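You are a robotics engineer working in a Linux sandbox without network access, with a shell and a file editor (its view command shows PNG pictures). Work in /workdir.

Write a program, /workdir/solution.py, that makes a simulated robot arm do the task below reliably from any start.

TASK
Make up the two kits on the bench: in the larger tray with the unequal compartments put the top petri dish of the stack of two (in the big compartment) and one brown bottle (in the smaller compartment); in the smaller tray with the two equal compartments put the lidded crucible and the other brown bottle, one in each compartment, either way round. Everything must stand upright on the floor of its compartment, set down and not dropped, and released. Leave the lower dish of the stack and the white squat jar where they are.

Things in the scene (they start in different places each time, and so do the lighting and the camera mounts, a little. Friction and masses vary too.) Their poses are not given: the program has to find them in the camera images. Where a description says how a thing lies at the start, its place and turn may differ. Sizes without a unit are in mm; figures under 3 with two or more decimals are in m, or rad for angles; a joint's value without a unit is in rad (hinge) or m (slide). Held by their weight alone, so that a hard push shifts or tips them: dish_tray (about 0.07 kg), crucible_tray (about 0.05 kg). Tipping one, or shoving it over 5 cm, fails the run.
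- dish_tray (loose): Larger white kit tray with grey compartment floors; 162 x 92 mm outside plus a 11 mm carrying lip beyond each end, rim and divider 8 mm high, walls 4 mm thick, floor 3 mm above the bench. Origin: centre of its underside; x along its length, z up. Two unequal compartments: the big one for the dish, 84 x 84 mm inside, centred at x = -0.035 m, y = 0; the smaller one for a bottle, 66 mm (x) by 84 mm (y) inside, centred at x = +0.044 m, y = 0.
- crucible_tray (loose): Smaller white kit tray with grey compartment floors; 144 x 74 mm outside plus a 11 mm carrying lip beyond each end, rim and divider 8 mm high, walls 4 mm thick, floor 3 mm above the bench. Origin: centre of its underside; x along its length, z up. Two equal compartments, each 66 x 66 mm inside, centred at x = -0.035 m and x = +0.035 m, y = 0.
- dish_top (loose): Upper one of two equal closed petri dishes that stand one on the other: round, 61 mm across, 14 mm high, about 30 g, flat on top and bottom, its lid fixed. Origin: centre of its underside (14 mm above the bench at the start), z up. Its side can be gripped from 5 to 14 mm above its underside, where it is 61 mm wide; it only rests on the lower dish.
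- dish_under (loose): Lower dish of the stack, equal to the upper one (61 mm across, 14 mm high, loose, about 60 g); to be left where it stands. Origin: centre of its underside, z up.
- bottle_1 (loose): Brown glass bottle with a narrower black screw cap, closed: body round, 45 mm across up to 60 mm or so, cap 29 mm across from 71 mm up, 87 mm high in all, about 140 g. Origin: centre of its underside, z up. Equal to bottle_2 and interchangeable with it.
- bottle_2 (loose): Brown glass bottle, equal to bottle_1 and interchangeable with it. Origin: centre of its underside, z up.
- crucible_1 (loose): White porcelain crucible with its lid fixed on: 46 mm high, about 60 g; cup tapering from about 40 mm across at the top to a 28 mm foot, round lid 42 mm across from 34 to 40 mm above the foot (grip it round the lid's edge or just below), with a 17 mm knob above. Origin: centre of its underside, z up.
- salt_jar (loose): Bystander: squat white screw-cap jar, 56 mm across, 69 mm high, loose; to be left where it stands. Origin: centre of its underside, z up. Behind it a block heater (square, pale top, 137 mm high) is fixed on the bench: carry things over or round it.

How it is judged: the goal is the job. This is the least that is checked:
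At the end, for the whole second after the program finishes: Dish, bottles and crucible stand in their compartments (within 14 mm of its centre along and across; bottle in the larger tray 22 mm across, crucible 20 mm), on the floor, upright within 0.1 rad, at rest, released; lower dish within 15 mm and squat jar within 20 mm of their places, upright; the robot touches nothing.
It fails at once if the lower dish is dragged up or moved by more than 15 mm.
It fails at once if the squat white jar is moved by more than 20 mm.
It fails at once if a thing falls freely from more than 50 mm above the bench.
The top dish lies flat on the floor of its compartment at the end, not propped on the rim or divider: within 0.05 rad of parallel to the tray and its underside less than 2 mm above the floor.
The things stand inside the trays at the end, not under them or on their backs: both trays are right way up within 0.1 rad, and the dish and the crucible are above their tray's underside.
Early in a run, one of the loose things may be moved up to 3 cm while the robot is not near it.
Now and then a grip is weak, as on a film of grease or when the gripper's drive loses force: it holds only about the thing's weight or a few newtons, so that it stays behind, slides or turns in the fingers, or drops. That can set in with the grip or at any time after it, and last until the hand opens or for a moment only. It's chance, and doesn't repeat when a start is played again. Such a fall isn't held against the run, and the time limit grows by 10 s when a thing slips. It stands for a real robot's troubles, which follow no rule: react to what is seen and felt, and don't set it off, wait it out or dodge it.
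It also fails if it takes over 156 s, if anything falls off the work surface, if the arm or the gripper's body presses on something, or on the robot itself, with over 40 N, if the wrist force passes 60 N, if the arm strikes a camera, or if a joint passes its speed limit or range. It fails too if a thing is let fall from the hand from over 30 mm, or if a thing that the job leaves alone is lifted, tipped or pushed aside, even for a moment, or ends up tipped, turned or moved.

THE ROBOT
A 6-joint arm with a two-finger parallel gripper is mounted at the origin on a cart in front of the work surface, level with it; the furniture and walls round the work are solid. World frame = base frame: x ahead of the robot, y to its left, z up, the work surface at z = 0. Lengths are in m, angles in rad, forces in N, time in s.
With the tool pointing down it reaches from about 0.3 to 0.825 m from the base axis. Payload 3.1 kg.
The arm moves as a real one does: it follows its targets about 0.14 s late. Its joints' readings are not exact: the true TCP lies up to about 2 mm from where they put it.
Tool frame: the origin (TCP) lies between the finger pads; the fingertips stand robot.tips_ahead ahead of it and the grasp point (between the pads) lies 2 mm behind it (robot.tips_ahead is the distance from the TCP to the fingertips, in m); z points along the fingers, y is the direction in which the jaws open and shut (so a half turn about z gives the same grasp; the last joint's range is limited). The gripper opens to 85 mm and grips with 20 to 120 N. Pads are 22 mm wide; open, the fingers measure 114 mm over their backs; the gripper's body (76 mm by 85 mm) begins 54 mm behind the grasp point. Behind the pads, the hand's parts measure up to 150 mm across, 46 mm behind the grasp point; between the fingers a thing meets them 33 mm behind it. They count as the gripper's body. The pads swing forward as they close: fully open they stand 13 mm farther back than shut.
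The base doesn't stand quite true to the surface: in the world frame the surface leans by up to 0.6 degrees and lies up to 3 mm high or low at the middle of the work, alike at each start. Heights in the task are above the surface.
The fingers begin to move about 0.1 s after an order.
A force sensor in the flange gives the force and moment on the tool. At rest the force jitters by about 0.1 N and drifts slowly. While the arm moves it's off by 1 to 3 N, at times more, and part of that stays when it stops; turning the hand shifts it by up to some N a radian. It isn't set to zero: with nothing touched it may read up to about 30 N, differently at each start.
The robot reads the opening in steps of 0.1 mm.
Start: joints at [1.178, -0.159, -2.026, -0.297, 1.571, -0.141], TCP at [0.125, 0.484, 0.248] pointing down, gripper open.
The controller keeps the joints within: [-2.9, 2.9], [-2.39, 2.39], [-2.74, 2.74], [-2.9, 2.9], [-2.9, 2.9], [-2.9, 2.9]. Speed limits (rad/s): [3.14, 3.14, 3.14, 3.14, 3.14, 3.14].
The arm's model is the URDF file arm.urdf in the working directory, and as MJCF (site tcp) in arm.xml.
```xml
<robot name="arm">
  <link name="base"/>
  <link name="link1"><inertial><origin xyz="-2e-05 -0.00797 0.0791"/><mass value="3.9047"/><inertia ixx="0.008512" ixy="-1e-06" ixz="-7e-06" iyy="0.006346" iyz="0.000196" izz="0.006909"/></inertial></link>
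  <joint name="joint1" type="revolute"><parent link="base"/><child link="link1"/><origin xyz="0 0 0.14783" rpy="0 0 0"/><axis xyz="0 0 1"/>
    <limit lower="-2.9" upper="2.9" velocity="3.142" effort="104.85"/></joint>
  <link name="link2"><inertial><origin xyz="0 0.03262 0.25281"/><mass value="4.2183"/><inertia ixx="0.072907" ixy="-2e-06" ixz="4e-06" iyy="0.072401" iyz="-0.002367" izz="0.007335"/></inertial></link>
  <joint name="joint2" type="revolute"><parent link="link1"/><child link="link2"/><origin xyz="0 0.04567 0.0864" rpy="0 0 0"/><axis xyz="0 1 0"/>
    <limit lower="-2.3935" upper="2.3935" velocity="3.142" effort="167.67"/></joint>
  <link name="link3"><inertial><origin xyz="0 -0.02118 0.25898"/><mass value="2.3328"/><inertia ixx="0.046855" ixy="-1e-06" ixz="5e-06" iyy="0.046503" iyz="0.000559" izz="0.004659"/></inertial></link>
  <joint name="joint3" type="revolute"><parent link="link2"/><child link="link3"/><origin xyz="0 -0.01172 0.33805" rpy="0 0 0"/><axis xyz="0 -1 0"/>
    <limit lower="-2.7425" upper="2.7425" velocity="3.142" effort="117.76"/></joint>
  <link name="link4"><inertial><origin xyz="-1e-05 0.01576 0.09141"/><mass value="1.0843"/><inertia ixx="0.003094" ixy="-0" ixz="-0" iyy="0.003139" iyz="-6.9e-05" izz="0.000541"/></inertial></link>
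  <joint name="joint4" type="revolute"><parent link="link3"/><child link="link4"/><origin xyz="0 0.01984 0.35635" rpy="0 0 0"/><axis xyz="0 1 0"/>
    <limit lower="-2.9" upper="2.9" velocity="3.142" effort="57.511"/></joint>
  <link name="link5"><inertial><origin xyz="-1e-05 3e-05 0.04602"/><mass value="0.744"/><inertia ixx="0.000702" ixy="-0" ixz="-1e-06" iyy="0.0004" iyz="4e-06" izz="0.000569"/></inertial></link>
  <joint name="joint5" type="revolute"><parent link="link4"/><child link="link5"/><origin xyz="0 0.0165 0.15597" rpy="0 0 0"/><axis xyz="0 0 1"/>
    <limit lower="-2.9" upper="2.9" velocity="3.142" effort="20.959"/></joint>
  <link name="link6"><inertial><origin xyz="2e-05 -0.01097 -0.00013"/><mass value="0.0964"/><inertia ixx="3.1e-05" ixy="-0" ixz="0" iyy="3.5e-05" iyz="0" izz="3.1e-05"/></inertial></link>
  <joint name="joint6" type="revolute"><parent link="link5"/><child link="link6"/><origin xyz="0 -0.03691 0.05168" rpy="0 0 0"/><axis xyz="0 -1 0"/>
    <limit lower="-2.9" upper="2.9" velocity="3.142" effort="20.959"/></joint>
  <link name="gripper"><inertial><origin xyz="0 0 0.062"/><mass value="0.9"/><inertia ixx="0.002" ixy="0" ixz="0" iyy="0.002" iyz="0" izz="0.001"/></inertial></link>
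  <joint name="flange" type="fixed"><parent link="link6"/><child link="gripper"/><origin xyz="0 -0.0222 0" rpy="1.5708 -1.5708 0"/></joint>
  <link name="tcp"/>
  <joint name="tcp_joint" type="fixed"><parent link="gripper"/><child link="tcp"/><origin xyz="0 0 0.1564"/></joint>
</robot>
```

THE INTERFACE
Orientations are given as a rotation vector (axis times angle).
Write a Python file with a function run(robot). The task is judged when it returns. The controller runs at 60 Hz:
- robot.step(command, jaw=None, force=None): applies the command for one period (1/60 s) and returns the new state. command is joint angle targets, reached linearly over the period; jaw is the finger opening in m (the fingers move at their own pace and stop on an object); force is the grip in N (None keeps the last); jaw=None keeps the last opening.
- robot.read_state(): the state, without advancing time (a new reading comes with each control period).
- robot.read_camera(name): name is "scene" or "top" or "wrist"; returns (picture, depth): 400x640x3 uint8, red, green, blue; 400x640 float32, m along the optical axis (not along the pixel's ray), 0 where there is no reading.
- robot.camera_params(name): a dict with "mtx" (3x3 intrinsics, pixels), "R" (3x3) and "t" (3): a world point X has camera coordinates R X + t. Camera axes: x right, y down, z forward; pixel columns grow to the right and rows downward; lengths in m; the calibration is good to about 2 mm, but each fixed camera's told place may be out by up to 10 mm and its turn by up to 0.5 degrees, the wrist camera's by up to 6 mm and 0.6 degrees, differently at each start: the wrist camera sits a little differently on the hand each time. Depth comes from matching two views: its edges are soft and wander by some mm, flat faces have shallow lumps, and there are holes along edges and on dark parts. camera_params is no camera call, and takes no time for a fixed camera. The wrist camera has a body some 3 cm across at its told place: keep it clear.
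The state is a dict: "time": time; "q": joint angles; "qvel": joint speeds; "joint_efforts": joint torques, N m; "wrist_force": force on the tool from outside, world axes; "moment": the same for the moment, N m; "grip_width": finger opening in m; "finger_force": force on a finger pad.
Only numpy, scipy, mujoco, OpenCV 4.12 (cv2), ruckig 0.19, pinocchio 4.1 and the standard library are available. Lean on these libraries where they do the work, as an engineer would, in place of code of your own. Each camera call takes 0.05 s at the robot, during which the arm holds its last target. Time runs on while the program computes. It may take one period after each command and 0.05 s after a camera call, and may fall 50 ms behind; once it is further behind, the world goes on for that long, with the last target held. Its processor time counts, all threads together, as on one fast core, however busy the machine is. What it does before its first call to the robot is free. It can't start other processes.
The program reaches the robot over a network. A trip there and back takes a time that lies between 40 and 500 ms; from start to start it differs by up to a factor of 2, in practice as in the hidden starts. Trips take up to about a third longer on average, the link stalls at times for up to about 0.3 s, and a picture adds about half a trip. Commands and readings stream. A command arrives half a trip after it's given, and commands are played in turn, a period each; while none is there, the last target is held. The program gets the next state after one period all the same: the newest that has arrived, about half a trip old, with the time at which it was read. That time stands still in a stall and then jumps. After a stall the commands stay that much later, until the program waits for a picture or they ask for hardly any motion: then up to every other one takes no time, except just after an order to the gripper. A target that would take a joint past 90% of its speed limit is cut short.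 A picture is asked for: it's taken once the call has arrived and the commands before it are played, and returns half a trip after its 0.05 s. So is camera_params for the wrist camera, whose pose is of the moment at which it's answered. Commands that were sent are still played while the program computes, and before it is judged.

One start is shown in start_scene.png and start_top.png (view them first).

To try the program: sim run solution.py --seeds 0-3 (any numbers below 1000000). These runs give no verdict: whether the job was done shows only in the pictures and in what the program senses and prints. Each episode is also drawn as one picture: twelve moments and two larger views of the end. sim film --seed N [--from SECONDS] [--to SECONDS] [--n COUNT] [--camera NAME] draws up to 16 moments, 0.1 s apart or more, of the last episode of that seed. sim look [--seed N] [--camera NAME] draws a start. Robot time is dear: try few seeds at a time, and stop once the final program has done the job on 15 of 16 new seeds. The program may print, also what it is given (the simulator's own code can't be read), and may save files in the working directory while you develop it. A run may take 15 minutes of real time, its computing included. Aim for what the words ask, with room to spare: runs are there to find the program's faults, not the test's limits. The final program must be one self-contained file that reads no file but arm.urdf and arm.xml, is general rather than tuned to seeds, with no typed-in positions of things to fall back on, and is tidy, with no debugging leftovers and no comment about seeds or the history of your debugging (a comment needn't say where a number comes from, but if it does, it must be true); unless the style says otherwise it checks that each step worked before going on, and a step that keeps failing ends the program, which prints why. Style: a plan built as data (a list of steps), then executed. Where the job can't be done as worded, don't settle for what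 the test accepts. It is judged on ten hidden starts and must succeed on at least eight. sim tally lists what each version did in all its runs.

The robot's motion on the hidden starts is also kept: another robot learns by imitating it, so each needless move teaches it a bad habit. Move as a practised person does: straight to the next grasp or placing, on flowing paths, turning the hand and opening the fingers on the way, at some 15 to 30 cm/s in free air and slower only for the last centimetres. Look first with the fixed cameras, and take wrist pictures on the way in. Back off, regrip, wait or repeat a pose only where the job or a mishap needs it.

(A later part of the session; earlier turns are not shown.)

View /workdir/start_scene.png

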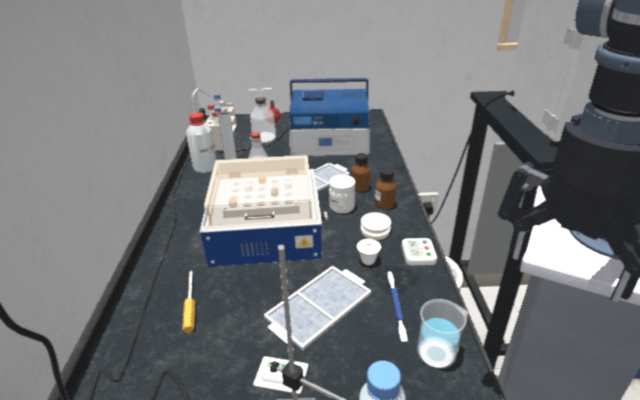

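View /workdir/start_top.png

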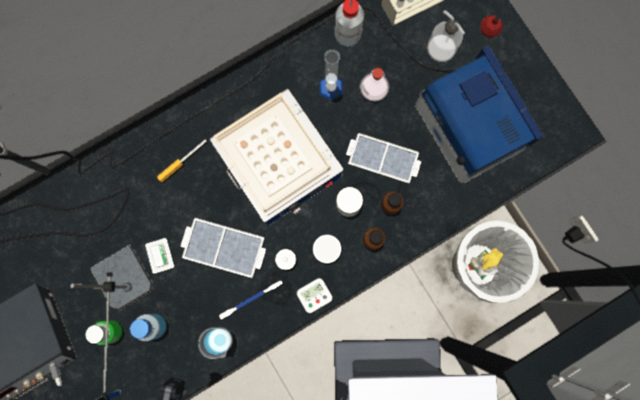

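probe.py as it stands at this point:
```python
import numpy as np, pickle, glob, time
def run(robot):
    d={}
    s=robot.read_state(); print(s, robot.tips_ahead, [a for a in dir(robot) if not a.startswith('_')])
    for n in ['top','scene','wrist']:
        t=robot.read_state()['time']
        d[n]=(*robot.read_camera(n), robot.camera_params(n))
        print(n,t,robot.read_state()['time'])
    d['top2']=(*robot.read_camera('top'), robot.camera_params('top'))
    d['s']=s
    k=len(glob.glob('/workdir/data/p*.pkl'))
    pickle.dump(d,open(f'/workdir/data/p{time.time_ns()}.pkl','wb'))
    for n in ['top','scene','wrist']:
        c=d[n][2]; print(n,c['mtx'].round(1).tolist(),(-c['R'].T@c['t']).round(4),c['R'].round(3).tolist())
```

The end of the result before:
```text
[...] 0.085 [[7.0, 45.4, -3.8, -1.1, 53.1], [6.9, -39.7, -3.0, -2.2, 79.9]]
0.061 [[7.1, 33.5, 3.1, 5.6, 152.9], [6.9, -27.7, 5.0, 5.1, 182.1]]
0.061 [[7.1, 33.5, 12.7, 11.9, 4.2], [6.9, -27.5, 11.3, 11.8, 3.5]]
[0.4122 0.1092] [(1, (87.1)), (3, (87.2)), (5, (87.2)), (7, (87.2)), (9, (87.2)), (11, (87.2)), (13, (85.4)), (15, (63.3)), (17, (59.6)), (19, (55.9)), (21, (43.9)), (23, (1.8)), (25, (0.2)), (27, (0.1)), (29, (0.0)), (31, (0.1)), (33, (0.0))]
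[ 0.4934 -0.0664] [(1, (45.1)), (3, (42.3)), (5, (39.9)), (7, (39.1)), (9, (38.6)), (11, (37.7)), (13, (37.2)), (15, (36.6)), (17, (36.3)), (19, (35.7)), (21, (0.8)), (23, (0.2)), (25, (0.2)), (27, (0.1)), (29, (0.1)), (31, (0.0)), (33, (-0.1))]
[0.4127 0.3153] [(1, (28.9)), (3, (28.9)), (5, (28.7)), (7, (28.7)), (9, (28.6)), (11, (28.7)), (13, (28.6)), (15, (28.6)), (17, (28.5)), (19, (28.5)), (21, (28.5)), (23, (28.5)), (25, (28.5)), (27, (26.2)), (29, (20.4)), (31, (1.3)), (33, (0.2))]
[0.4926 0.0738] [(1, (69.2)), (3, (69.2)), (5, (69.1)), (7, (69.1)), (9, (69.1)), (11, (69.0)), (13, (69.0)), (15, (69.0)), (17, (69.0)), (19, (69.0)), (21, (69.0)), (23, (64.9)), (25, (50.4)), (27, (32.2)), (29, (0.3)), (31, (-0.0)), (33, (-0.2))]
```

```bash
cd /workdir; cat > solution.py <<'E'
"""Make up two lab kits: a petri dish and a bottle in one tray, a crucible and a bottle in the other.

The top camera gives the layout, from which a plan (a list of steps) is built. Each step then
takes a wrist picture on its way in, acts on what that shows, and checks the result.
A hand pose is (x, y, z, yaw, pitch) of the TCP; pitch 0 points the fingers straight down.
"""
import itertools
from collections import Counter, deque
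from dataclasses import dataclass

import cv2
import mujoco
import numpy as np
import ruckig
from scipy.spatial.transform import Rotation

cv2.setNumThreads(1)

DT = 1 / 60
GRIP_FORCE = 25.0
SQUEEZE = 0.012        # the jaws are ordered this much narrower than the thing
JAW_PLAY = 0.019       # ... and this much wider on the way down to it
FLOOR = 0.003          # tray floor above the bench
RIM = 0.008
CARRY_HEIGHT = 0.040   # underside of a carried thing above the bench
HOVER_GAP = 0.045      # fingertips above a thing for the picture before the grasp
MARGIN = 0.015         # kept round everything in free moves
NUDGE = 0.030          # how far a thing may be moved behind the robot's back ...
EARLY = 15.0           # ... until about this time
TRIES = 4


class Mishap(Exception):
    """A step did not work; the thing's steps may be tried again."""


class GiveUp(Exception):
    """The job cannot go on."""


# ---------------------------------------------------------------- the things

@dataclass(frozen=True)
class Shape:
    face: float        # height of the round top face
    radius: float      # its radius, which is also where it is gripped
    tips: float        # height of the fingertips in the grasp
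    solid: tuple       # (radius, top) of the cylinders that enclose it
    brown: bool = False

    @property
    def height(self):
        return max(top for _, top in self.solid)

    @property
    def girth(self):
        return max(radius for radius, _ in self.solid)


BOTTLE = Shape(0.087, 0.0145, 0.069, ((0.0225, 0.066), (0.0145, 0.087)), brown=True)
CRUCIBLE = Shape(0.037, 0.021, 0.021, ((0.021, 0.046),))
DISH = Shape(0.014, 0.0305, 0.0065, ((0.0305, 0.014),))
JAR = Shape(0.069, 0.028, 0.0, ((0.028, 0.069),))


@dataclass(eq=False)
class Thing:
    name: str
    shape: Shape
    xy: np.ndarray
    base: float = 0.0      # underside above the bench
    bench: float = 0.0     # world height of the bench under it
    seen: float = -np.inf  # when the wrist camera last saw it

    def cylinders(self, xy=None, base=None, slack=0.0):
        """Rows of (x, y, radius, top above the bench)."""
        xy = self.xy if xy is None else xy
        base = self.base if base is None else base
        return np.array([[*xy, r + slack, base + top] for r, top in self.shape.solid])


@dataclass(eq=False)
class Tray:
    name: str
    size: tuple            # outside length and width
    divider: float         # along the tray's x
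    xy: np.ndarray = None
    yaw: float = 0.0


@dataclass(frozen=True)
class Slot:
    tray: Tray
    along: float

    @property
    def xy(self):
        return self.tray.xy + self.along * heading(self.tray.yaw)


@dataclass(frozen=True)
class Step:
    action: str
    thing: Thing = None
    slot: Slot = None


def heading(angle):
    return np.array([np.cos(angle), np.sin(angle)])


def distance(a, b):
    return float(np.linalg.norm(np.subtract(a, b)))


# ---------------------------------------------------------------- seeing

@dataclass
class Disc:
    xy: np.ndarray
    height: float          # above the bench
    slope: np.ndarray      # of the face: dz/dx, dz/dy
    score: float


class View:
    """One colour and depth picture, with every pixel's height above the bench."""

    def __init__(self, picture, depth, mtx, rotation, eye):
        self.picture, self.depth, self.mtx = picture, depth, mtx
        self.rotation, self.eye = rotation, eye   # camera axes and place in the world
        self.grey = cv2.cvtColor(picture, cv2.COLOR_RGB2GRAY)
        rays = (rotation @ np.linalg.inv(mtx)).astype(np.float32)
        u = np.arange(depth.shape[1], dtype=np.float32)
        v = np.arange(depth.shape[0], dtype=np.float32)[:, None]
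        reading = np.where(depth > 0, depth, np.float32(np.nan))
        self.x, self.y, self.z = ((r[0] * u + (r[1] * v + r[2])) * reading + np.float32(e)
                                  for r, e in zip(rays, eye))
        self.plane = self._fit_bench()
        a, b, c = self.plane.astype(np.float32)
        self.height = self.z - (a * self.x + b * self.y + c)

    def _fit_bench(self):
        x, y, z, grey = (a[::6, ::6].ravel() for a in (self.x, self.y, self.z, self.grey))
        low = np.abs(z) < 0.03
        if low.sum() < 100:
            raise Mishap("the bench is not in the picture")
        dark = low & (grey <= np.percentile(grey[low], 60))
        design, z = np.column_stack([x[dark], y[dark], np.ones(dark.sum())]), z[dark]
        error = z - np.median(z)
        for _ in range(5):
            keep = np.abs(error) <= 2.5 * np.median(np.abs(error))
            plane = np.linalg.lstsq(design[keep], z[keep], rcond=None)[0]
            error = z - design @ plane
        return plane

    def bench_at(self, xy):
        return float(self.plane @ [*xy, 1.0])

    def project(self, points):
        pixels = (points - self.eye) @ self.rotation @ self.mtx.T
        return pixels[..., :2] / pixels[..., 2:]

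    def shows(self, xy, height):
        u, v = self.project(np.array([*xy, self.bench_at(xy) + height]))
        return 0 < u < self.depth.shape[1] and 0 < v < self.depth.shape[0]

    def overhead(self, image, centre, half, cell, height, fill=0.0):
        """The image as it falls on a level above the bench: columns along x, rows along y."""
        n = int(round(half / cell))
        corner = np.asarray(centre) - n * cell
        frame = np.column_stack([[cell, 0, cell * self.plane[0]], [0, cell, cell * self.plane[1]],
                                 np.array([*corner, self.bench_at(corner) + height]) - self.eye])
        return cv2.warpPerspective(image, self.mtx @ self.rotation.T @ frame, (2 * n + 1,) * 2,
                                   flags=cv2.INTER_LINEAR | cv2.WARP_INVERSE_MAP, borderValue=fill)

    def colour_mask(self, brown):
        """White pixels, or those on a brown ring and inside it."""
        red, green, blue = cv2.split(self.picture.astype(np.float32))
        if not brown:
            least = np.minimum(np.minimum(red, green), blue)
            return (least > 0.65 * np.percentile(least[::4, ::4], 99)) & (least > 0.8 * self.grey)
        ring = (red > 1.25 * green) & (red < 3 * green) & (green > 1.15 * blue) & (self.grey < 140)
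        size = int(0.04 * self.mtx[0, 0] / self.eye[2]) | 1
        return cv2.morphologyEx(ring.astype(np.uint8), cv2.MORPH_CLOSE, np.ones((size, size))) > 0

    def find_disc(self, radius, height, near, reach, band, cell=0.001, mask=True):
        """The best round face of this radius within `band` of a height and `reach` of a place."""
        level = (np.abs(self.height - height) < band) & mask
        vote = level.astype(np.float32) - (self.height <= height - band)
        outer = radius + max(0.005, 3 * cell)
        n, m = int(np.ceil(outer / cell)), int(np.ceil(reach / cell))
        votes = self.overhead(vote, near, (n + m) * cell, cell, height)
        r = cell * np.hypot(*np.mgrid[-n:n + 1, -n:n + 1])
        inside, around = (cv2.matchTemplate(votes, (k / k.sum()).astype(np.float32), cv2.TM_CCORR)
                          for k in (r <= radius, (r > radius) & (r <= outer)))
        score = np.where((inside > 0.3) & (around < -0.3), (inside - around) / 2, 0)
        row, column = np.unravel_index(score.argmax(), score.shape)
        best = score[row, column]
        if best < 0.45:
            return None
        rows, columns = np.nonzero(score > best - 0.03)
        peak = np.hypot(rows - row, columns - column) * cell < 0.006
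        xy = near + cell * (np.array([columns[peak].mean(), rows[peak].mean()]) - m)
        dx, dy, h = self.x[level] - xy[0], self.y[level] - xy[1], self.height[level]
        face = np.hypot(dx, dy) < 0.75 * radius
        if face.sum() < 10:
            return None
        design = np.column_stack([dx[face], dy[face], np.ones(face.sum())])
        slope = np.linalg.lstsq(design, h[face], rcond=None)[0][:2]
        return Disc(xy, float(np.median(h[face])), slope, float(best))

    def find_top(self, shape, base, near, reach, doubt=0.007):
        """A thing's top face in a wrist picture: first its height, then its exact outline."""
        rough = self.find_disc(shape.radius, base + shape.face, near, reach, doubt, cell=0.002)
        return rough and (self.find_disc(shape.radius, rough.height, rough.xy, 0.008, 0.004) or rough)

    def rim_image(self):
        """Log brightness of what lies low on the bench, in which a shadow is only an offset."""
        covered = cv2.dilate((self.height > 0.02).astype(np.uint8), np.ones((3, 3)))
        return np.where(covered > 0, np.float32(np.nan), np.log(self.grey + np.float32(10)))

    def match_tray(self, rims, tray, near, reach, yaws, cell):
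        """Best (score, xy, yaw) of a tray's white rim and divider near a place."""
        length, width = (np.array(tray.size) - 0.004) / 2
        n, m = int(np.ceil((np.hypot(length, width) + 0.006) / cell)), int(np.ceil(reach / cell))
        image = self.overhead(rims, near, (n + m) * cell, cell, RIM, fill=np.nan)
        valid = np.isfinite(image)
        image = np.where(valid, image, np.float32(10))
        ridge = cv2.morphologyEx(image, cv2.MORPH_TOPHAT, np.ones((int(0.009 / cell) | 1,) * 2))
        ridge = np.where(valid, np.minimum(ridge, 0.3) / 0.3 - 0.25, 0).astype(np.float32)
        lines = np.array([[[-length, y], [length, y]] for y in (-width, width)] +
                         [[[x, -width], [x, width]] for x in (-length, tray.divider, length)])
        best = (-np.inf, None, None)
        for yaw in yaws:
            turn = np.array([heading(yaw), heading(yaw + np.pi / 2)])
            drawing = np.zeros((2 * n + 1,) * 2, np.uint8)
            cv2.polylines(drawing, np.rint((lines @ turn / cell + n) * 16).astype(np.int32), False,
                          255, 1, cv2.LINE_AA, 4)
            kernel = cv2.GaussianBlur(drawing.astype(np.float32), (0, 0), 0.0013 / cell)
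            _, score, _, place = cv2.minMaxLoc(
                cv2.matchTemplate(ridge, kernel / kernel.sum(), cv2.TM_CCORR))
            if score > best[0]:
                best = (score, near + cell * (np.array(place) - m), yaw)
        return best

    def find_tray(self, tray, near, yaw, reach, turn=0.3):
        rims = self.rim_image()
        _, xy, yaw = self.match_tray(rims, tray, near, reach,
                                     yaw + np.arange(-turn, turn + 0.01, 0.05), 0.002)
        return self.match_tray(rims, tray, xy, 0.004, yaw + np.linspace(-0.03, 0.03, 5), 0.001)

    def tray_candidates(self):
        """(centre, yaw) of the pale, flat patches of about a tray's size."""
        flat = np.abs(cv2.blur(np.nan_to_num(self.height, nan=0.0), (3, 3)) - 0.004) < 0.012
        pale = (flat & (self.grey > 2.2 * np.median(self.grey[flat]))).astype(np.uint8)
        pale = cv2.morphologyEx(pale, cv2.MORPH_OPEN,
                                cv2.getStructuringElement(cv2.MORPH_ELLIPSE, (15, 15)))
        count, labels, stats, _ = cv2.connectedComponentsWithStats(pale)
        pixel = self.eye[2] / self.mtx[0, 0]
        for label in range(1, count):
            if 0.005 < stats[label, cv2.CC_STAT_AREA] * pixel ** 2 < 0.025:
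                patch = (labels == label) & (self.depth > 0)
                points = np.column_stack([self.x[patch], self.y[patch]])
                axis = np.linalg.eigh(np.cov(points.T))[1][:, 1]
                yield points.mean(0).astype(float), np.arctan2(axis[1], axis[0])

    def height_grid(self, corner, size, cell):
        """The highest reading over each cell of a square of the bench; nan where there is none."""
        i, j = (np.floor((a - c) / cell) for a, c in zip((self.x, self.y), corner))
        ok = (i >= 0) & (i < size) & (j >= 0) & (j < size)
        grid = np.full(size * size, -np.inf, np.float32)
        np.maximum.at(grid, (i[ok] * size + j[ok]).astype(int), self.height[ok])
        return np.where(np.isfinite(grid), grid, np.nan).reshape(size, size)


def finger_offset(view, tcp, axes, opening, tips):
    """How far (tool axes) the wrist camera sees the fingers from where they are.

    The marks are each pad's inner face, its grey side and the end of that side, which lies
    3.8 mm short of where the fingertip touches.
    """
    near = (view.depth > 0) & (view.depth < 0.2)
    points = (np.column_stack([view.x[near], view.y[near], view.z[near]]) - tcp) @ axes
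    colour = view.picture.astype(np.float32)
    zs = tips + np.arange(-0.018, 0.014, 0.0001)
    found = []
    for side in (1, -1):
        x, y, z = (points * [1, side, 1]).T
        pad = (np.abs(x) < 0.025) & (np.abs(y - opening / 2 - 0.003) < 0.014) & \
              (np.abs(z - tips + 0.016) < 0.008)
        if pad.sum() < 100:
            raise Mishap("the wrist camera does not show the fingers")
        x, y = x[pad], y[pad]
        edge = np.median(x[np.abs(x - np.percentile(x, 85)) < 0.001])
        face = np.median(y[(np.abs(edge - x - 0.0105) < 0.0055) & (y < np.percentile(y, 10) + 0.003)])
        strip = side * (face + np.array([[0.0035], [0.0045], [0.0055]]))
        strip = np.stack(np.broadcast_arrays(edge, strip, zs), -1) @ axes.T + tcp
        pixels = view.project(strip).astype(np.float32)
        gap = cv2.remap(view.depth, pixels, None, cv2.INTER_NEAREST) - (strip - view.eye) @ view.rotation[:, 2]
        rough = zs[(np.abs(gap) < 0.003).mean(0) > 0.5].max(initial=zs[0]) + 0.001
        along = cv2.remap(colour, pixels, None, cv2.INTER_LINEAR).mean(0)
        change = np.linalg.norm(along[8:] - along[:-8], axis=1) * (np.abs(zs[4:-4] - rough) < 0.0035)
        end = zs[4:-4][change >= 0.6 * change.max()].mean() if change.max() > 12 else rough
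        found.append([edge - 0.0107, side * (face - opening / 2), end - (tips - 0.0038)])
    offset = np.mean(found, axis=0)
    if not (distance(*found) < 0.004 and np.linalg.norm(offset) < 0.011):
        raise Mishap("the fingers' marks in the wrist picture do not agree")
    return offset


def camera_shift(top, wrist, centre):
    """The level shift that lays the top camera's relief on the wrist camera's."""
    cell, size, reach = 0.004, 150, 9
    corner = np.asarray(centre) - cell * size / 2
    coarse, fine = (np.clip(v.height_grid(corner, size, cell), -0.03, 0.05) for v in (top, wrist))
    fine[np.nan_to_num(wrist.height_grid(corner, size, cell)) > 0.15] = np.nan
    inner = np.s_[reach:-reach, reach:-reach]
    steps = list(itertools.product(range(-reach, reach + 1), repeat=2))
    cost = np.array([np.nanmean(np.abs(np.roll(coarse, s, (0, 1))[inner] - fine[inner])) for s in steps])
    return cell * np.mean(np.array(steps)[cost < 1.03 * cost.min()], axis=0)


# ---------------------------------------------------------------- room for the hand

def pad_retreat(opening):
    """How far the pads stand back from their shut place: they swing on 57 mm links."""
    link, shut = 0.057, -0.105
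    return link * (np.cos(shut) - np.sqrt(1 - (opening / 2 / link + np.sin(shut)) ** 2))


def hand_boxes(opening, tips):
    """Rows of (x centre, x half, |y| centre, |y| half, underside above the TCP), in tool axes."""
    w = opening / 2
    spans = [(-0.011, 0.011, w, w + 0.009, -tips),                         # pads
             (-0.014, 0.014, w, w + 0.015, 0.010 - tips),                  # finger backs
             (-0.020, 0.020, w, w + 0.026, 0.030 - tips),                  # finger links
             (-0.020, 0.020, 0.0, 0.064 + 0.26 * w, 0.030),                # knuckles
             (-0.039, 0.039, 0.0, 0.043, 0.055),                           # body
             (0.039, 0.100, 0.0, 0.030, 0.102),                            # camera
             (-0.100, 0.100, 0.0, 0.100, 0.165)]                           # wrist
    return np.array([[(a + b) / 2, (b - a) / 2, (c + d) / 2, (d - c) / 2, z] for a, b, c, d, z in spans])


def side_gaps(boxes, xy, yaw, cylinders):
    """Level distance from each box to each cylinder, for each hand place: [place, box, cylinder]."""
    xy, yaw, cylinders, boxes = (np.asarray(a, np.float32) for a in (xy, yaw, cylinders, boxes))
    dx, dy = cylinders[:, 0] - xy[..., :1], cylinders[:, 1] - xy[..., 1:]
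    c, s = np.cos(yaw)[:, None], np.sin(yaw)[:, None]
    x, y = (c * dx + s * dy)[:, None], np.abs(s * dx - c * dy)[:, None]
    x = np.maximum(np.abs(x - boxes[:, 0:1]) - boxes[:, 1:2], 0)
    y = np.maximum(np.abs(y - boxes[:, 2:3]) - boxes[:, 3:4], 0)
    return np.sqrt(x * x + y * y) - cylinders[:, 2]


def close_to(cylinders, points, reach):
    gaps = np.linalg.norm(cylinders[:, None, :2] - np.reshape(points, (-1, 2)), axis=2).min(1)
    return cylinders[gaps - cylinders[:, 2] < reach]


def clearances(boxes, xy, height, yaws, cylinders):
    """For each yaw, the hand's least distance from the cylinders with its TCP at this height."""
    cylinders = close_to(cylinders, xy, 0.13)
    above = boxes[:, 4:] + height - cylinders[:, 3]
    gaps = np.maximum(side_gaps(boxes, xy, yaws, cylinders), above)
    return gaps.min(axis=(1, 2), initial=0.05)


def crowding(clearance):
    """What a tight fit costs, in metres of travel."""
    return 1.5 * np.maximum(1 - clearance / 0.022, 0) ** 2


def safe_heights(boxes, xy, yaw, cylinders, load=None):
    """The lowest TCP height that keeps the hand, and its load (radius, hang), clear at each place."""
    need = np.zeros(len(xy))
    for box in boxes:
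        near = cylinders[cylinders[:, 3] + MARGIN - box[4] > 0]
        hit = side_gaps(box[None], xy, yaw, near)[:, 0] < MARGIN
        need = np.maximum(need, (hit * (near[:, 3] + MARGIN - box[4])).max(1, initial=0))
    if load:
        hit = side_gaps(np.zeros((1, 4)), xy, yaw, cylinders)[:, 0] < load[0] + MARGIN
        need = np.maximum(need, (hit * cylinders[:, 3]).max(1, initial=RIM) + MARGIN + load[1])
    return need


def ramp(length, speed, acceleration=0.9, jerk=6.0):
    """Progress from 0 to 1 of a jerk-limited move, one value a period."""
    if length < 1e-5:
        return np.ones(1)
    request, motion = ruckig.InputParameter(1), ruckig.Trajectory(1)
    request.current_position, request.target_position = [0.0], [length]
    request.max_velocity, request.max_acceleration, request.max_jerk = [speed], [acceleration], [jerk]
    ruckig.Ruckig(1).calculate(request, motion)
    times = np.linspace(0, motion.duration, int(motion.duration / DT) + 2)[1:]
    return np.array([motion.at_time(t)[0][0] for t in times]) / length


def blend(route, need, start_z, goal_z, speed):
    """Poses that rise, cross and descend in one flow, as overlapped as the needed heights allow."""
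    lengths = np.maximum(np.linalg.norm(np.diff(route[:, :2], axis=0), axis=1),
                         0.16 * np.abs(np.diff(route[:, 3:], axis=0)).max(1))
    marks = np.r_[0, np.cumsum(lengths + 1e-9)]
    along = ramp(marks[-1], speed) * marks[-1]
    across = np.column_stack([np.interp(along, marks, column) for column in route.T])
    need = np.interp(along, marks, np.maximum.reduce([need, np.r_[need[1:], 0], np.r_[0, need[:-1]]]))
    left, to_go = along > 0.002, along < marks[-1] - 0.001
    cruise = max(start_z, goal_z, need[left | to_go].max(initial=0))
    rise = ramp(cruise - start_z, 0.2) * (cruise - start_z) + start_z
    fall = ramp(cruise - goal_z, 0.16) * (goal_z - cruise) + cruise
    ticks = np.arange(len(along))
    leave = (np.searchsorted(rise, need - 1e-4) - ticks)[left].max(initial=0)
    descend = (leave + ticks - np.searchsorted(-fall, 1e-4 - need))[to_go].max(initial=0)
    descend = max(descend, len(rise), leave + len(along) - len(fall))
    ticks = np.arange(descend + len(fall))
    poses = np.vstack([route[:1], across])[np.clip(ticks - leave + 1, 0, len(across))]
    poses[:, 2] = np.r_[rise, np.full(descend - len(rise), cruise), fall]
    return poses


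# ---------------------------------------------------------------- the arm

def tool_axes(pose):
    return Rotation.from_euler("ZXY", [pose[3], np.pi, pose[4]]).as_matrix()


class Arm:
    """Streams hand poses to the robot and takes pictures."""

    def __init__(self, robot, model):
        self.robot, self.model, self.data = robot, model, mujoco.MjData(model)
        self.state = robot.read_state()
        self.q = np.array(self.state["q"])
        tcp, axes = self.forward(self.q)
        self.pose = np.array([*tcp, np.arctan2(axes[1, 0], axes[0, 0]), 0.0])
        self.unlevel = self.q - self.inverse(self.pose, self.q)   # fades out in the first move
        self.q = self.q - self.unlevel
        self.jaw = self.state["grip_width"]
        self.forces = deque(maxlen=24)
        told = robot.camera_params("wrist")
        self.wrist_mtx = np.array(told["mtx"])
        self.wrist_axes = axes.T @ told["R"].T
        self.wrist_eye = axes.T @ (-told["R"].T @ told["t"] - tcp)

    def forward(self, q):
        self.data.qpos[:] = q
        mujoco.mj_kinematics(self.model, self.data)
        return self.data.site_xpos[0].copy(), self.data.site_xmat[0].reshape(3, 3).copy()

    def inverse(self, pose, q):
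        goal, jacobian = tool_axes(pose), np.zeros((6, 6))
        for _ in range(20):
            tcp, axes = self.forward(q)
            error = np.r_[pose[:3] - tcp, Rotation.from_matrix(goal @ axes.T).as_rotvec()]
            if np.abs(error).max() < 2e-5:
                return q
            mujoco.mj_comPos(self.model, self.data)
            mujoco.mj_jacSite(self.model, self.data, jacobian[:3], jacobian[3:], 0)
            q = q + np.clip(np.linalg.solve(jacobian, error), -0.3, 0.3)
        raise GiveUp("a pose is out of the arm's reach")

    @property
    def time(self):
        return self.state["time"]

    @property
    def tcp(self):
        return self.forward(self.state["q"])[0]

    def tips(self, opening):
        return self.robot.tips_ahead - pad_retreat(opening)

    def step(self, pose=None):
        if pose is not None:
            self.pose, self.q = np.array(pose), self.inverse(pose, self.q)
            self.unlevel *= 0.95
        before = self.time
        self.state = self.robot.step(self.q + self.unlevel, jaw=self.jaw, force=GRIP_FORCE)
        if self.time > before:
            self.forces.append(np.array(self.state["wrist_force"]))

    def hold(self, seconds):
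        for _ in range(round(seconds / DT)):
            self.step()

    def move_jaws(self, opening):
        """Order an opening and wait until the fingers reach it or stop on something."""
        self.jaw, start, widths = opening, self.time, deque(maxlen=5)
        while self.time < start + 1.5:
            before = self.time
            self.step()
            if self.time > before:
                widths.append(self.state["grip_width"])
            pressing = self.state["finger_force"] > 0.5 * GRIP_FORCE and opening < self.state["grip_width"]
            stopped = len(widths) == 5 and np.ptp(widths) < 0.0004 and (pressing or self.time > start + 0.7)
            if stopped or abs(self.state["grip_width"] - opening) < 0.001:
                break

    def top_view(self, shift=(0.0, 0.0)):
        picture, depth = self.robot.read_camera("top")
        told = self.robot.camera_params("top")
        self.state = self.robot.read_state()
        return View(picture, depth, told["mtx"], told["R"].T, -told["R"].T @ told["t"] + [*shift, 0])

    def wrist_view(self):
        """The view, and the TCP's place and axes when it was taken."""
        picture, depth = self.robot.read_camera("wrist")
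        self.state = self.robot.read_state()
        tcp, axes = self.forward(self.state["q"] - 0.05 * np.array(self.state["qvel"]))
        view = View(picture, depth, self.wrist_mtx, axes @ self.wrist_axes, tcp + axes @ self.wrist_eye)
        view.tcp, view.axes = tcp, axes
        return view


# ---------------------------------------------------------------- the job

class Job:
    """What is known of the bench, the plan, and the steps that carry it out."""

    GRID, CELL = 128, 0.008    # the map of the fixed clutter: cells a side, and their size

    def __init__(self, arm):
        self.arm = arm
        self.held = None           # the thing in the hand ...
        self.hang = 0.0            # ... how far its underside is below the TCP ...
        self.grip = 0.0            # ... and the opening at which it was gripped
        self.bench = 0.0           # world height of the bench under the hand
        self.last_look = np.inf
        self.missing = set()       # things that are not where they were last known to be

    # ------------------------------------------------------------ first look and plan

    def survey(self):
        """Calibrate the wrist camera on the fingers, lay the top camera on it, find everything."""
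        arm = self.arm
        top, wrist = arm.top_view(), arm.wrist_view()
        offset = finger_offset(wrist, wrist.tcp, wrist.axes, arm.jaw, arm.tips(arm.jaw))
        arm.wrist_eye = arm.wrist_eye - offset
        self.shift = camera_shift(top, wrist, wrist.eye[:2] + [0.1, 0]) - (wrist.axes @ offset)[:2]
        top = View(top.picture, top.depth, top.mtx, top.rotation, top.eye + [*self.shift, 0])

        self.dish_tray = Tray("larger tray", (0.162, 0.092), 0.009)
        self.crucible_tray = Tray("smaller tray", (0.144, 0.074), 0.0)
        candidates = list(top.tray_candidates())
        for tray, turns in ((self.dish_tray, (0, np.pi)), (self.crucible_tray, (0,))):
            fits = [top.find_tray(tray, xy, yaw + turn, 0.014, 0.15) for xy, yaw in candidates for turn in turns]
            score, tray.xy, tray.yaw = max(fits, key=lambda fit: fit[0], default=(0, None, 0))
            if score < 0.25:
                raise Mishap(f"the {tray.name} was not found")

        middle = (self.dish_tray.xy + self.crucible_tray.xy) / 2
        colours = {brown: top.colour_mask(brown) for brown in (False, True)}
        self.things = []
        for name, shape, base in (("jar", JAR, 0.0), ("dish", DISH, DISH.face), ("crucible", CRUCIBLE, 0.0),
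                                  ("first bottle", BOTTLE, 0.0), ("second bottle", BOTTLE, 0.0)):
            disc = self.find_from_above(top, shape, base, middle, 0.36, colours[shape.brown], self.things)
            if disc is None:
                raise Mishap(f"the {name} was not found")
            self.things.append(Thing(name, shape, disc.xy, base))
        self.jar, self.dish, self.crucible, *self.bottles = self.things
        self.lower_dish = Thing("lower dish", DISH, self.dish.xy)
        self.things.append(self.lower_dish)
        self.map_clutter(top, middle)

    @staticmethod
    def find_from_above(top, shape, base, near, reach, mask, others=()):
        for other in others:
            mask = mask & ~(np.hypot(top.x - other.xy[0], top.y - other.xy[1]) < other.shape.girth)
        if shape.brown:    # the cap blurs into the shoulder from so far away
            return top.find_disc(0.017, base + 0.077, near, reach, 0.018, 0.002, mask)
        return top.find_disc(shape.radius - 0.002, base + shape.face, near, reach, 0.009, 0.002, mask)

    def map_clutter(self, top, middle):
        """Everything else that stands on the bench, as cylinders, and the distance to its edge."""
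        self.corner = middle - self.CELL * self.GRID / 2
        top.height = cv2.medianBlur(np.nan_to_num(top.height, nan=-1.0), 3)
        grid = top.height_grid(self.corner, self.GRID, self.CELL)
        drop = cv2.morphologyEx((~(grid > -0.03)).astype(np.uint8), cv2.MORPH_OPEN, np.ones((7, 7)))
        self.edge_distance = self.CELL * cv2.distanceTransform(1 - drop, cv2.DIST_L2, 3)
        grid = np.nan_to_num(grid)
        outline = grid - cv2.erode(grid, np.ones((3, 3))) > 0.008
        cells = np.argwhere((grid > 0.016) & (outline | (np.indices(grid.shape) % 2 == 0).all(0)))
        xy = self.corner + self.CELL * (cells + 0.5)
        keep = np.linalg.norm(xy - self.arm.pose[:2], axis=1) > 0.13
        for thing in self.things:
            keep &= np.linalg.norm(xy - thing.xy, axis=1) > thing.shape.girth + 0.016
        self.clutter = np.column_stack([xy, np.full(len(xy), 0.005), grid[tuple(cells.T)]])[keep]

    def grasp_room(self, shape, xy, base, yaws, cylinders, play):
        width = 2 * shape.radius
        height = base + shape.tips + self.arm.tips(width)
        return clearances(hand_boxes(width + play, self.arm.tips(width)), xy, height, yaws, cylinders)

    def make_plan(self):
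        """The order and the compartments that leave the hand most room, with the least travel."""
        big, small = Slot(self.dish_tray, -0.035), Slot(self.dish_tray, 0.044)
        pair = [Slot(self.crucible_tray, along) for along in (-0.035, 0.035)]
        yaws, known = np.radians(np.arange(0, 360, 10)), {}

        def site(thing, slot):
            return (slot.xy, FLOOR) if slot else (thing.xy, thing.base)

        def room(thing, slot, other=None, other_slot=None):
            key = (thing, slot, other, other_slot)
            if key not in known:
                cylinders = other.cylinders(*site(other, other_slot)) if other else self.clutter
                known[key] = self.grasp_room(thing.shape, *site(thing, slot), yaws, cylinders, JAW_PLAY)
            return known[key]

        def cost(moves):
            total, here, placed = 0.0, self.arm.pose[:2], {}
            for thing, slot in moves:
                others = [t for t in self.things if t not in (thing, self.lower_dish)]
                for end in (None, slot):
                    rooms = [room(thing, end)] + [room(thing, end, t, placed.get(t)) for t in others]
                    total += crowding(np.min(rooms, axis=0).max())
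                total += distance(here, thing.xy) + distance(thing.xy, slot.xy)
                here, placed[thing] = slot.xy, slot
            return total

        options = [order for first, second in itertools.permutations(self.bottles)
                   for one, other in itertools.permutations(pair)
                   for order in itertools.permutations([(self.dish, big), (first, small),
                                                        (self.crucible, one), (second, other)])]
        plan = [Step(action, thing, slot) for thing, slot in min(options, key=cost)
                for action in ("pick", "place")]
        return plan + [Step("inspect")]

    # ------------------------------------------------------------ moving

    def obstacles(self, without=()):
        """The clutter and the things; those that may have been moved unseen are made wider."""
        rows = [self.clutter]
        for thing in self.things:
            if thing is not self.held and thing not in without:
                sure = thing.seen >= min(self.last_look, EARLY)
                rows.append(thing.cylinders(slack=0.0 if sure else NUDGE))
        return np.vstack(rows)

    def choose_yaw(self, thing, xy, base):
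        """The hand's turn for a grasp or a release here: roomy, and near its present turn."""
        yaws = self.arm.pose[3] + np.radians(np.arange(-180, 181, 5))
        yaws = yaws[np.abs(yaws - np.arctan2(xy[1], xy[0]) + 0.15) < 2.6]
        others = [t.cylinders() for t in self.things if t not in (thing, self.lower_dish)]
        room = self.grasp_room(thing.shape, xy, base, yaws, np.vstack([self.clutter, *others]), JAW_PLAY)
        best = np.argmin(crowding(room) + 0.08 * np.abs(yaws - self.arm.pose[3]))
        return yaws[best], room[best]

    def route(self, goal, jaw, lift_goal):
        """The poses of a move: straight or bowed round what is in the way, and no higher than needed."""
        arm, start, goal = self.arm, self.arm.pose, np.array(goal, float)
        span = distance(start[:2], goal[:2])
        s = np.linspace(0, 1, int(max(span / 0.012, abs(goal[3] - start[3]) / 0.15)) + 3)[:, None]
        straight = start + s * (goal - start)
        side = np.r_[heading(np.arctan2(*(goal - start)[1::-1]) + np.pi / 2), 0, 0, 0]
        bows = [0.0, 0.08, -0.08, 0.16, -0.16, 0.25, -0.25] if self.held and span > 0.1 else [0.0]
        tips = arm.tips(min(arm.state["grip_width"], jaw))
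        boxes = np.vstack([hand_boxes(width, tips) for width in {round(arm.state["grip_width"], 2), jaw}])
        load = self.held and (self.held.shape.girth, self.hang)
        obstacles, options = self.obstacles(), []
        for bow in bows:
            path = straight + 4 * s * (1 - s) * bow * span * side
            need = self.bench + safe_heights(boxes, path[:, :2], path[:, 3],
                                             close_to(obstacles, path[::3, :2], 0.15), load)
            cells = np.clip((path[:, :2] - self.corner) / self.CELL, 0, self.GRID - 1).astype(int)
            overhang = np.maximum(0.06 - self.edge_distance[tuple(cells.T)], 0).mean()
            cost = span * 8 / 3 * bow ** 2 + 2 * max(need.max(), goal[2]) + 20 * overhang
            options.append((cost, path, need))
        _, path, need = min(options, key=lambda option: option[0])
        goal_z = max(goal[2], need[-2:].max()) if lift_goal else goal[2]
        return blend(path, need, start[2], goal_z, 0.24 if self.held else 0.28)

    def travel(self, goal, jaw=None, lift_goal=True):
        """Go to a pose, setting the jaws on the way; stop if the load is lost or the hand is hit."""
        arm, start = self.arm, self.arm.pose
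        poses = self.route(goal, self.grip if self.held else jaw or arm.jaw, lift_goal)
        for index, pose in enumerate(poses):
            if jaw and (distance(pose[:2], start[:2]) > 0.003 or index > len(poses) / 2):
                arm.jaw = jaw
            arm.step(pose)
            if self.held and self.hand_is_empty():
                self.brake(poses[index:])
                self.lose()
            if len(arm.forces) > 12 and np.linalg.norm(np.median(list(arm.forces)[-3:], 0) - arm.forces[0]) > 15:
                self.back_off()
                raise Mishap("the hand met something")

    def brake(self, poses, ticks=16):
        """Come to rest along the path that was being followed."""
        for index in np.cumsum(np.linspace(1, 0, ticks)):
            self.arm.step([np.interp(index, np.arange(len(poses)), column) for column in poses.T])

    def back_off(self):
        arm = self.arm
        start = np.r_[arm.tcp, arm.pose[3:]]
        self.slide_to(start + [0, 0, 0.03, 0, 0], 0.15, start=(start + arm.pose) / 2)
        arm.forces.clear()

    def slide_to(self, goal, speed, start=None):
        start = self.arm.pose if start is None else start
        length = max(distance(start[:3], goal[:3]), 0.16 * np.abs(goal - start)[3:].max())
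        for s in ramp(length, speed):
            self.arm.step(start + s * (goal - start))

    def hand_is_empty(self):
        return self.arm.state["grip_width"] < self.arm.jaw + 0.002

    def lose(self):
        thing, self.held = self.held, None
        thing.xy, thing.base = self.arm.tcp[:2], 0.0
        self.missing.add(thing)
        raise Mishap(f"the {thing.name} slipped from the fingers")

    # ------------------------------------------------------------ looking

    def look(self, settle=0.1):
        """Take a wrist picture and bring the things that it shows up to date."""
        self.arm.hold(settle)
        view = self.arm.wrist_view()
        self.bench, self.last_look = view.bench_at(view.tcp[:2]), self.arm.time
        for thing in self.things:
            if thing in (self.held, self.lower_dish) or thing in self.missing:
                continue
            if view.shows(thing.xy, thing.base + thing.shape.face):
                self.note(thing, view, view.find_top(thing.shape, thing.base, thing.xy, NUDGE + 0.012))
        return view

    def note(self, thing, view, disc):
        if disc:
            thing.xy, thing.base, thing.seen = disc.xy, disc.height - thing.shape.face, self.last_look
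            thing.bench = view.bench_at(disc.xy)
            if thing is self.dish and self.lower_dish.seen < self.last_look and thing.base > 0.012:
                self.lower_dish.xy, self.lower_dish.seen = thing.xy, self.last_look

    def search(self, thing):
        """Look for a thing from higher up, round the place where it was last known to be."""
        arm = self.arm
        self.missing.discard(thing)
        self.travel([*thing.xy, 0.2, arm.pose[3], 0], jaw=0.08)
        self.missing.add(thing)
        view = self.look()
        mask = view.colour_mask(True) if thing.shape.brown else True
        for other in self.things:
            if other is not thing and other.shape is thing.shape:
                on_other = np.hypot(view.x - other.xy[0], view.y - other.xy[1]) < other.shape.girth
                mask = mask & ~(on_other & (view.height < other.base + other.shape.face + 0.005))
        bases = (0.003, DISH.face) if thing is self.dish else (0.003,)
        discs = [view.find_disc(thing.shape.radius, base + thing.shape.face, thing.xy, 0.15, 0.007, 0.002, mask)
                 for base in bases]
        disc = max(filter(None, discs), key=lambda d: d.score, default=None)
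        if disc is None:
            raise Mishap(f"the {thing.name} is not to be seen standing")
        thing.xy, thing.base = disc.xy, disc.height - thing.shape.face
        self.missing.discard(thing)

    # ------------------------------------------------------------ the steps

    def pick(self, step):
        arm, thing, shape = self.arm, step.thing, step.thing.shape
        if self.held:
            return
        if thing in self.missing:
            self.search(thing)
        width = 2 * shape.radius
        yaw, _ = self.choose_yaw(thing, thing.xy, thing.base)
        above = self.bench + thing.base + shape.height + HOVER_GAP + arm.tips(width + JAW_PLAY)
        self.travel([*thing.xy, above, yaw, 0], jaw=width + JAW_PLAY)
        self.look()
        if thing.seen < self.last_look:
            self.missing.add(thing)
            raise Mishap(f"the {thing.name} is not where it was")
        yaw, room = self.choose_yaw(thing, thing.xy, thing.base)
        if room < -0.002:
            raise Mishap(f"there is no room for the fingers round the {thing.name}")
        self.hang = shape.tips + arm.tips(width)
        self.travel([*thing.xy, thing.bench + thing.base + self.hang, yaw, 0], lift_goal=False)
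        arm.hold(0.05)
        arm.move_jaws(width - SQUEEZE)
        self.grip = arm.state["grip_width"]
        if abs(self.grip - width) > 0.004:
            arm.move_jaws(width + JAW_PLAY)
            raise Mishap(f"the fingers did not close on the {thing.name}")
        self.held = thing

    def sight_slot(self, thing, slot):
        """From a picture of the load over its tray: the TCP place at which it stands in the slot."""
        view, tray = self.look(), slot.tray
        if self.hand_is_empty():
            self.lose()
        score, xy, yaw = view.find_tray(tray, tray.xy, tray.yaw, NUDGE + 0.012)
        if score < 0.15:
            return None
        tray.xy, tray.yaw = xy, yaw
        under_hand = view.bench_at(view.tcp[:2])
        top = view.find_top(thing.shape, view.tcp[2] - self.hang - under_hand - 0.005, view.tcp[:2], 0.015, 0.011)
        aside = np.zeros(2)
        if top:
            self.hang = view.tcp[2] - (under_hand + top.height - thing.shape.face)
            aside = top.xy - view.tcp[:2]
        return np.r_[slot.xy - aside, view.bench_at(slot.xy) + FLOOR + self.hang]

    def place(self, step):
        arm, thing, slot = self.arm, step.thing, step.slot
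        yaw, _ = self.choose_yaw(thing, slot.xy, FLOOR)
        for height in (CARRY_HEIGHT, 2.5 * CARRY_HEIGHT):
            self.travel([*slot.xy, self.bench + height + self.hang, yaw, 0])
            goal = self.sight_slot(thing, slot)
            if goal is not None:
                break
        else:
            raise Mishap(f"the {slot.tray.name} is not where it was")
        yaw, _ = self.choose_yaw(thing, goal[:2], FLOOR)
        self.travel([*goal[:2], goal[2] + 0.002, yaw, 0], lift_goal=False)
        self.touch_down(goal[2])
        self.held, thing.xy, thing.base = None, slot.xy, FLOOR
        arm.move_jaws(self.grip + 0.013)
        self.look(settle=0.0)
        if thing.seen < self.last_look:
            self.missing.add(thing)
            raise Mishap(f"the {thing.name} does not stand in its compartment")
        if distance(thing.xy, slot.xy) > 0.009 or abs(thing.base - FLOOR) > 0.0025:
            raise Mishap(f"the {thing.name} does not stand well in its compartment")

    def touch_down(self, expected):
        """Creep down until the floor is felt, slower still once it is due, then take the load off."""
        arm = self.arm
        while arm.pose[2] > expected - 0.005:
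            arm.step(arm.pose - [0, 0, DT * (0.007 if arm.pose[2] > expected else 0.0025), 0, 0])
            if self.hand_is_empty():
                self.lose()
            upward = [force[2] for force in arm.forces]
            if min(upward[-2:]) - np.median(upward[:-6]) > 2.5 and arm.tcp[2] < expected + 0.003:
                arm.step(np.r_[arm.pose[:2], arm.tcp[2], arm.pose[3:]])
                return
        self.back_off()
        raise Mishap("the tray's floor was not felt")

    def withdraw(self):
        arm = self.arm
        self.travel(np.r_[arm.pose[:2], max(arm.pose[2] + 0.06, 0.15), arm.pose[3], 0])

    def inspect(self, plan):
        """Rise clear and look over both kits; returns the things that are out of place."""
        self.withdraw()
        self.look()
        top = self.arm.top_view(self.shift)
        wrong = []
        for step in plan:
            if step.action != "place":
                continue
            thing, tray = step.thing, step.slot.tray
            if thing.seen < self.last_look:
                disc = self.find_from_above(top, thing.shape, FLOOR, thing.xy, 0.05,
                                            top.colour_mask(thing.shape.brown))
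                score, xy, yaw = top.find_tray(tray, tray.xy, tray.yaw, 0.04)
                if disc and score > 0.2:
                    thing.xy = disc.xy
                    tray.xy, tray.yaw = xy, yaw
            if distance(thing.xy, step.slot.xy) > 0.012:
                wrong.append(thing)
        return wrong

    # ------------------------------------------------------------ running the plan

    def execute(self, plan):
        """Carry out the steps in turn; after a mishap, that thing's steps are put back in front."""
        todo, failures = deque(plan), Counter()

        def again(thing, reason):
            failures[thing] += 1
            if failures[thing] >= TRIES:
                raise GiveUp(f"{reason} (try {TRIES} of {TRIES})")
            print(f"{self.arm.time:.1f} s: {reason}; trying again")
            return [step for step in plan if step.thing is thing]

        while todo:
            step = todo.popleft()
            try:
                if step.action == "inspect":
                    redo = [s for t in self.inspect(plan) for s in again(t, f"the {t.name} is out of place")]
                    todo.extend(redo + [step] if redo else [])
                else:
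                    getattr(self, step.action)(step)
            except Mishap as mishap:
                todo = deque(again(step.thing, mishap) + [s for s in todo if s.thing is not step.thing])


def run(robot):
    job = Job(Arm(robot, mujoco.MjModel.from_xml_path("arm.xml")))
    try:
        for attempt in range(1, TRIES + 1):
            try:
                job.survey()
                break
            except Mishap as mishap:
                if attempt == TRIES:
                    raise GiveUp(mishap) from None
        job.execute(job.make_plan())
        print(f"{job.arm.time:.1f} s: both kits are made up")
    except GiveUp as reason:
        print(f"{job.arm.time:.1f} s: stopped: {reason}")
E
cat > off.py <<'E'
# offline replay of the first look
import solution as S, pickle, glob, time, numpy as np, mujoco, cv2, sys
class Fake:
    tips_ahead=0.017
    def __init__(s,d): s.d=d
    def read_state(s): return s.d['s']
    def read_camera(s,n): return s.d[n][:2]
    def camera_params(s,n): return s.d[n][2]
M=mujoco.MjModel.from_xml_path('arm.xml')
fd=S.View.find_disc; ft=S.View.find_tray
def a(*x,**k):
    r=fd(*x,**k); print('%.2f'%r.score if r else None,end=' '); return r
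def b(*x,**k):
    r=ft(*x,**k); print('T%.2f'%r[0],end=' '); return r
if __name__=='__main__':
  S.View.find_disc=a;S.View.find_tray=b
  out=[]
  for f in sorted(glob.glob('data/p*.pkl'))[int(sys.argv[1]) if sys.argv[1:] else 0:]:
    d=pickle.load(open(f,'rb')); arm=S.Arm(Fake(d),M); e0=arm.wrist_eye.copy(); j=S.Job(arm); t=time.process_time()
    try: j.survey()
    except S.Mishap as m: print('FAIL',m,f); continue
    t1=time.process_time(); p=j.make_plan(); t2=time.process_time()
    print('\n',f[-10:],'%.2f %.2f'%(t1-t,t2-t1),(j.shift*1000).round(1),((e0-arm.wrist_eye)*1000).round(1),len(j.clutter),[s.thing.name for s in p[:-1:2]],{t.name:t.xy.round(4).tolist() for t in j.things[:5]})
    top=arm.top_view(j.shift); im=top.picture[...,::-1].copy()
    px=lambda xy,h: tuple(np.rint(top.project(np.array([*xy,top.bench_at(xy)+h]))).astype(int).tolist())
    for c in j.clutter: cv2.circle(im,px(c[:2],c[3]),0,(255,0,255))
    for t in j.things[:5]: cv2.putText(im,t.name[0],px(t.xy,t.base+t.shape.face),0,0.5,(0,0,255)); cv2.circle(im,px(t.xy,t.base+t.shape.face),1,(0,255,0))
    for s in p[:-1:2]: cv2.line(im,px(s.thing.xy,0),px(s.slot.xy,0),(0,255,255)); cv2.circle(im,px(s.slot.xy,0),2,(0,0,255))
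    out.append(im)
  if len(out)%2: out.append(out[0]*0)
  cv2.imwrite('pics/m.png',np.vstack([np.hstack(out[i:i+2]) for i in range(0,min(len(out),8),2)]))
E
OMP_NUM_THREADS=1 OPENBLAS_NUM_THREADS=1 python off.py
```

```text
T0.20 T0.21 T0.52 T0.39 T-0.13 T-0.13 T0.55 T0.23 T-0.13 0.74 0.83 0.80 0.78 0.73 
 009402.pkl 0.23 0.02 [ 12.8 -26.2] [-2.6 -3.1 -2. ] 1919 ['crucible', 'first bottle', 'dish', 'second bottle'] {'jar': [0.4597, 0.2404], 'dish': [0.5119, 0.1738], 'crucible': [0.5069, -0.0182], 'first bottle': [0.5676, 0.0851], 'second bottle': [0.4229, 0.1713]}
T0.19 T0.19 T0.48 T0.36 T-0.12 T-0.12 T0.51 T0.22 T-0.13 0.78 0.72 0.80 0.76 0.73 
 492940.pkl 0.22 0.02 [ 8.5 -4.1] [-0.4  1.2 -2.4] 1983 ['crucible', 'second bottle', 'dish', 'first bottle'] {'jar': [0.3942, 0.1203], 'dish': [0.4956, 0.1865], 'crucible': [0.5262, 0.1043], 'first bottle': [0.4276, 0.0405], 'second bottle': [0.5239, 0.0326]}
T0.45 T0.57 T0.23 T0.23 T-0.11 T-0.10 T-0.09 T-0.09 T0.26 T0.59 T-0.08 T-0.10 0.74 0.79 0.81 0.69 0.65 
 654668.pkl 0.25 0.02 [  3.1 -17.1] [-5.1  1.4 -0.1] 2026 ['dish', 'second bottle', 'crucible', 'first bottle'] {'jar': [0.5461, 0.1309], 'dish': [0.4041, 0.1349], 'crucible': [0.4517, 0.0273], 'first bottle': [0.4344, 0.2153], 'second bottle': [0.5231, -0.0901]}
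T0.45 T0.58 T0.21 T0.21 T-0.09 T-0.09 T0.27 T0.57 T-0.10 0.76 0.87 0.65 0.73 None FAIL the second bottle was not found data/p1799222357089914482.pkl
T0.04 T0.04 T0.22 T0.15 T-0.11 T-0.11 FAIL the larger tray was not found data/p1799222363515812038.pkl
T0.20 T0.28 T0.09 T0.10 T0.09 T0.33 0.73 0.68 0.77 0.73 0.62 
 702687.pkl 0.17 0.02 [ 12.4 -16. ] [0.3 1.  4.2] 2040 ['crucible', 'dish', 'first bottle', 'second bottle'] {'jar': [0.4819, 0.1585], 'dish': [0.4863, -0.0092], 'crucible': [0.4473, 0.2858], 'first bottle': [0.4646, 0.0795], 'second bottle': [0.3993, 0.1373]}
```

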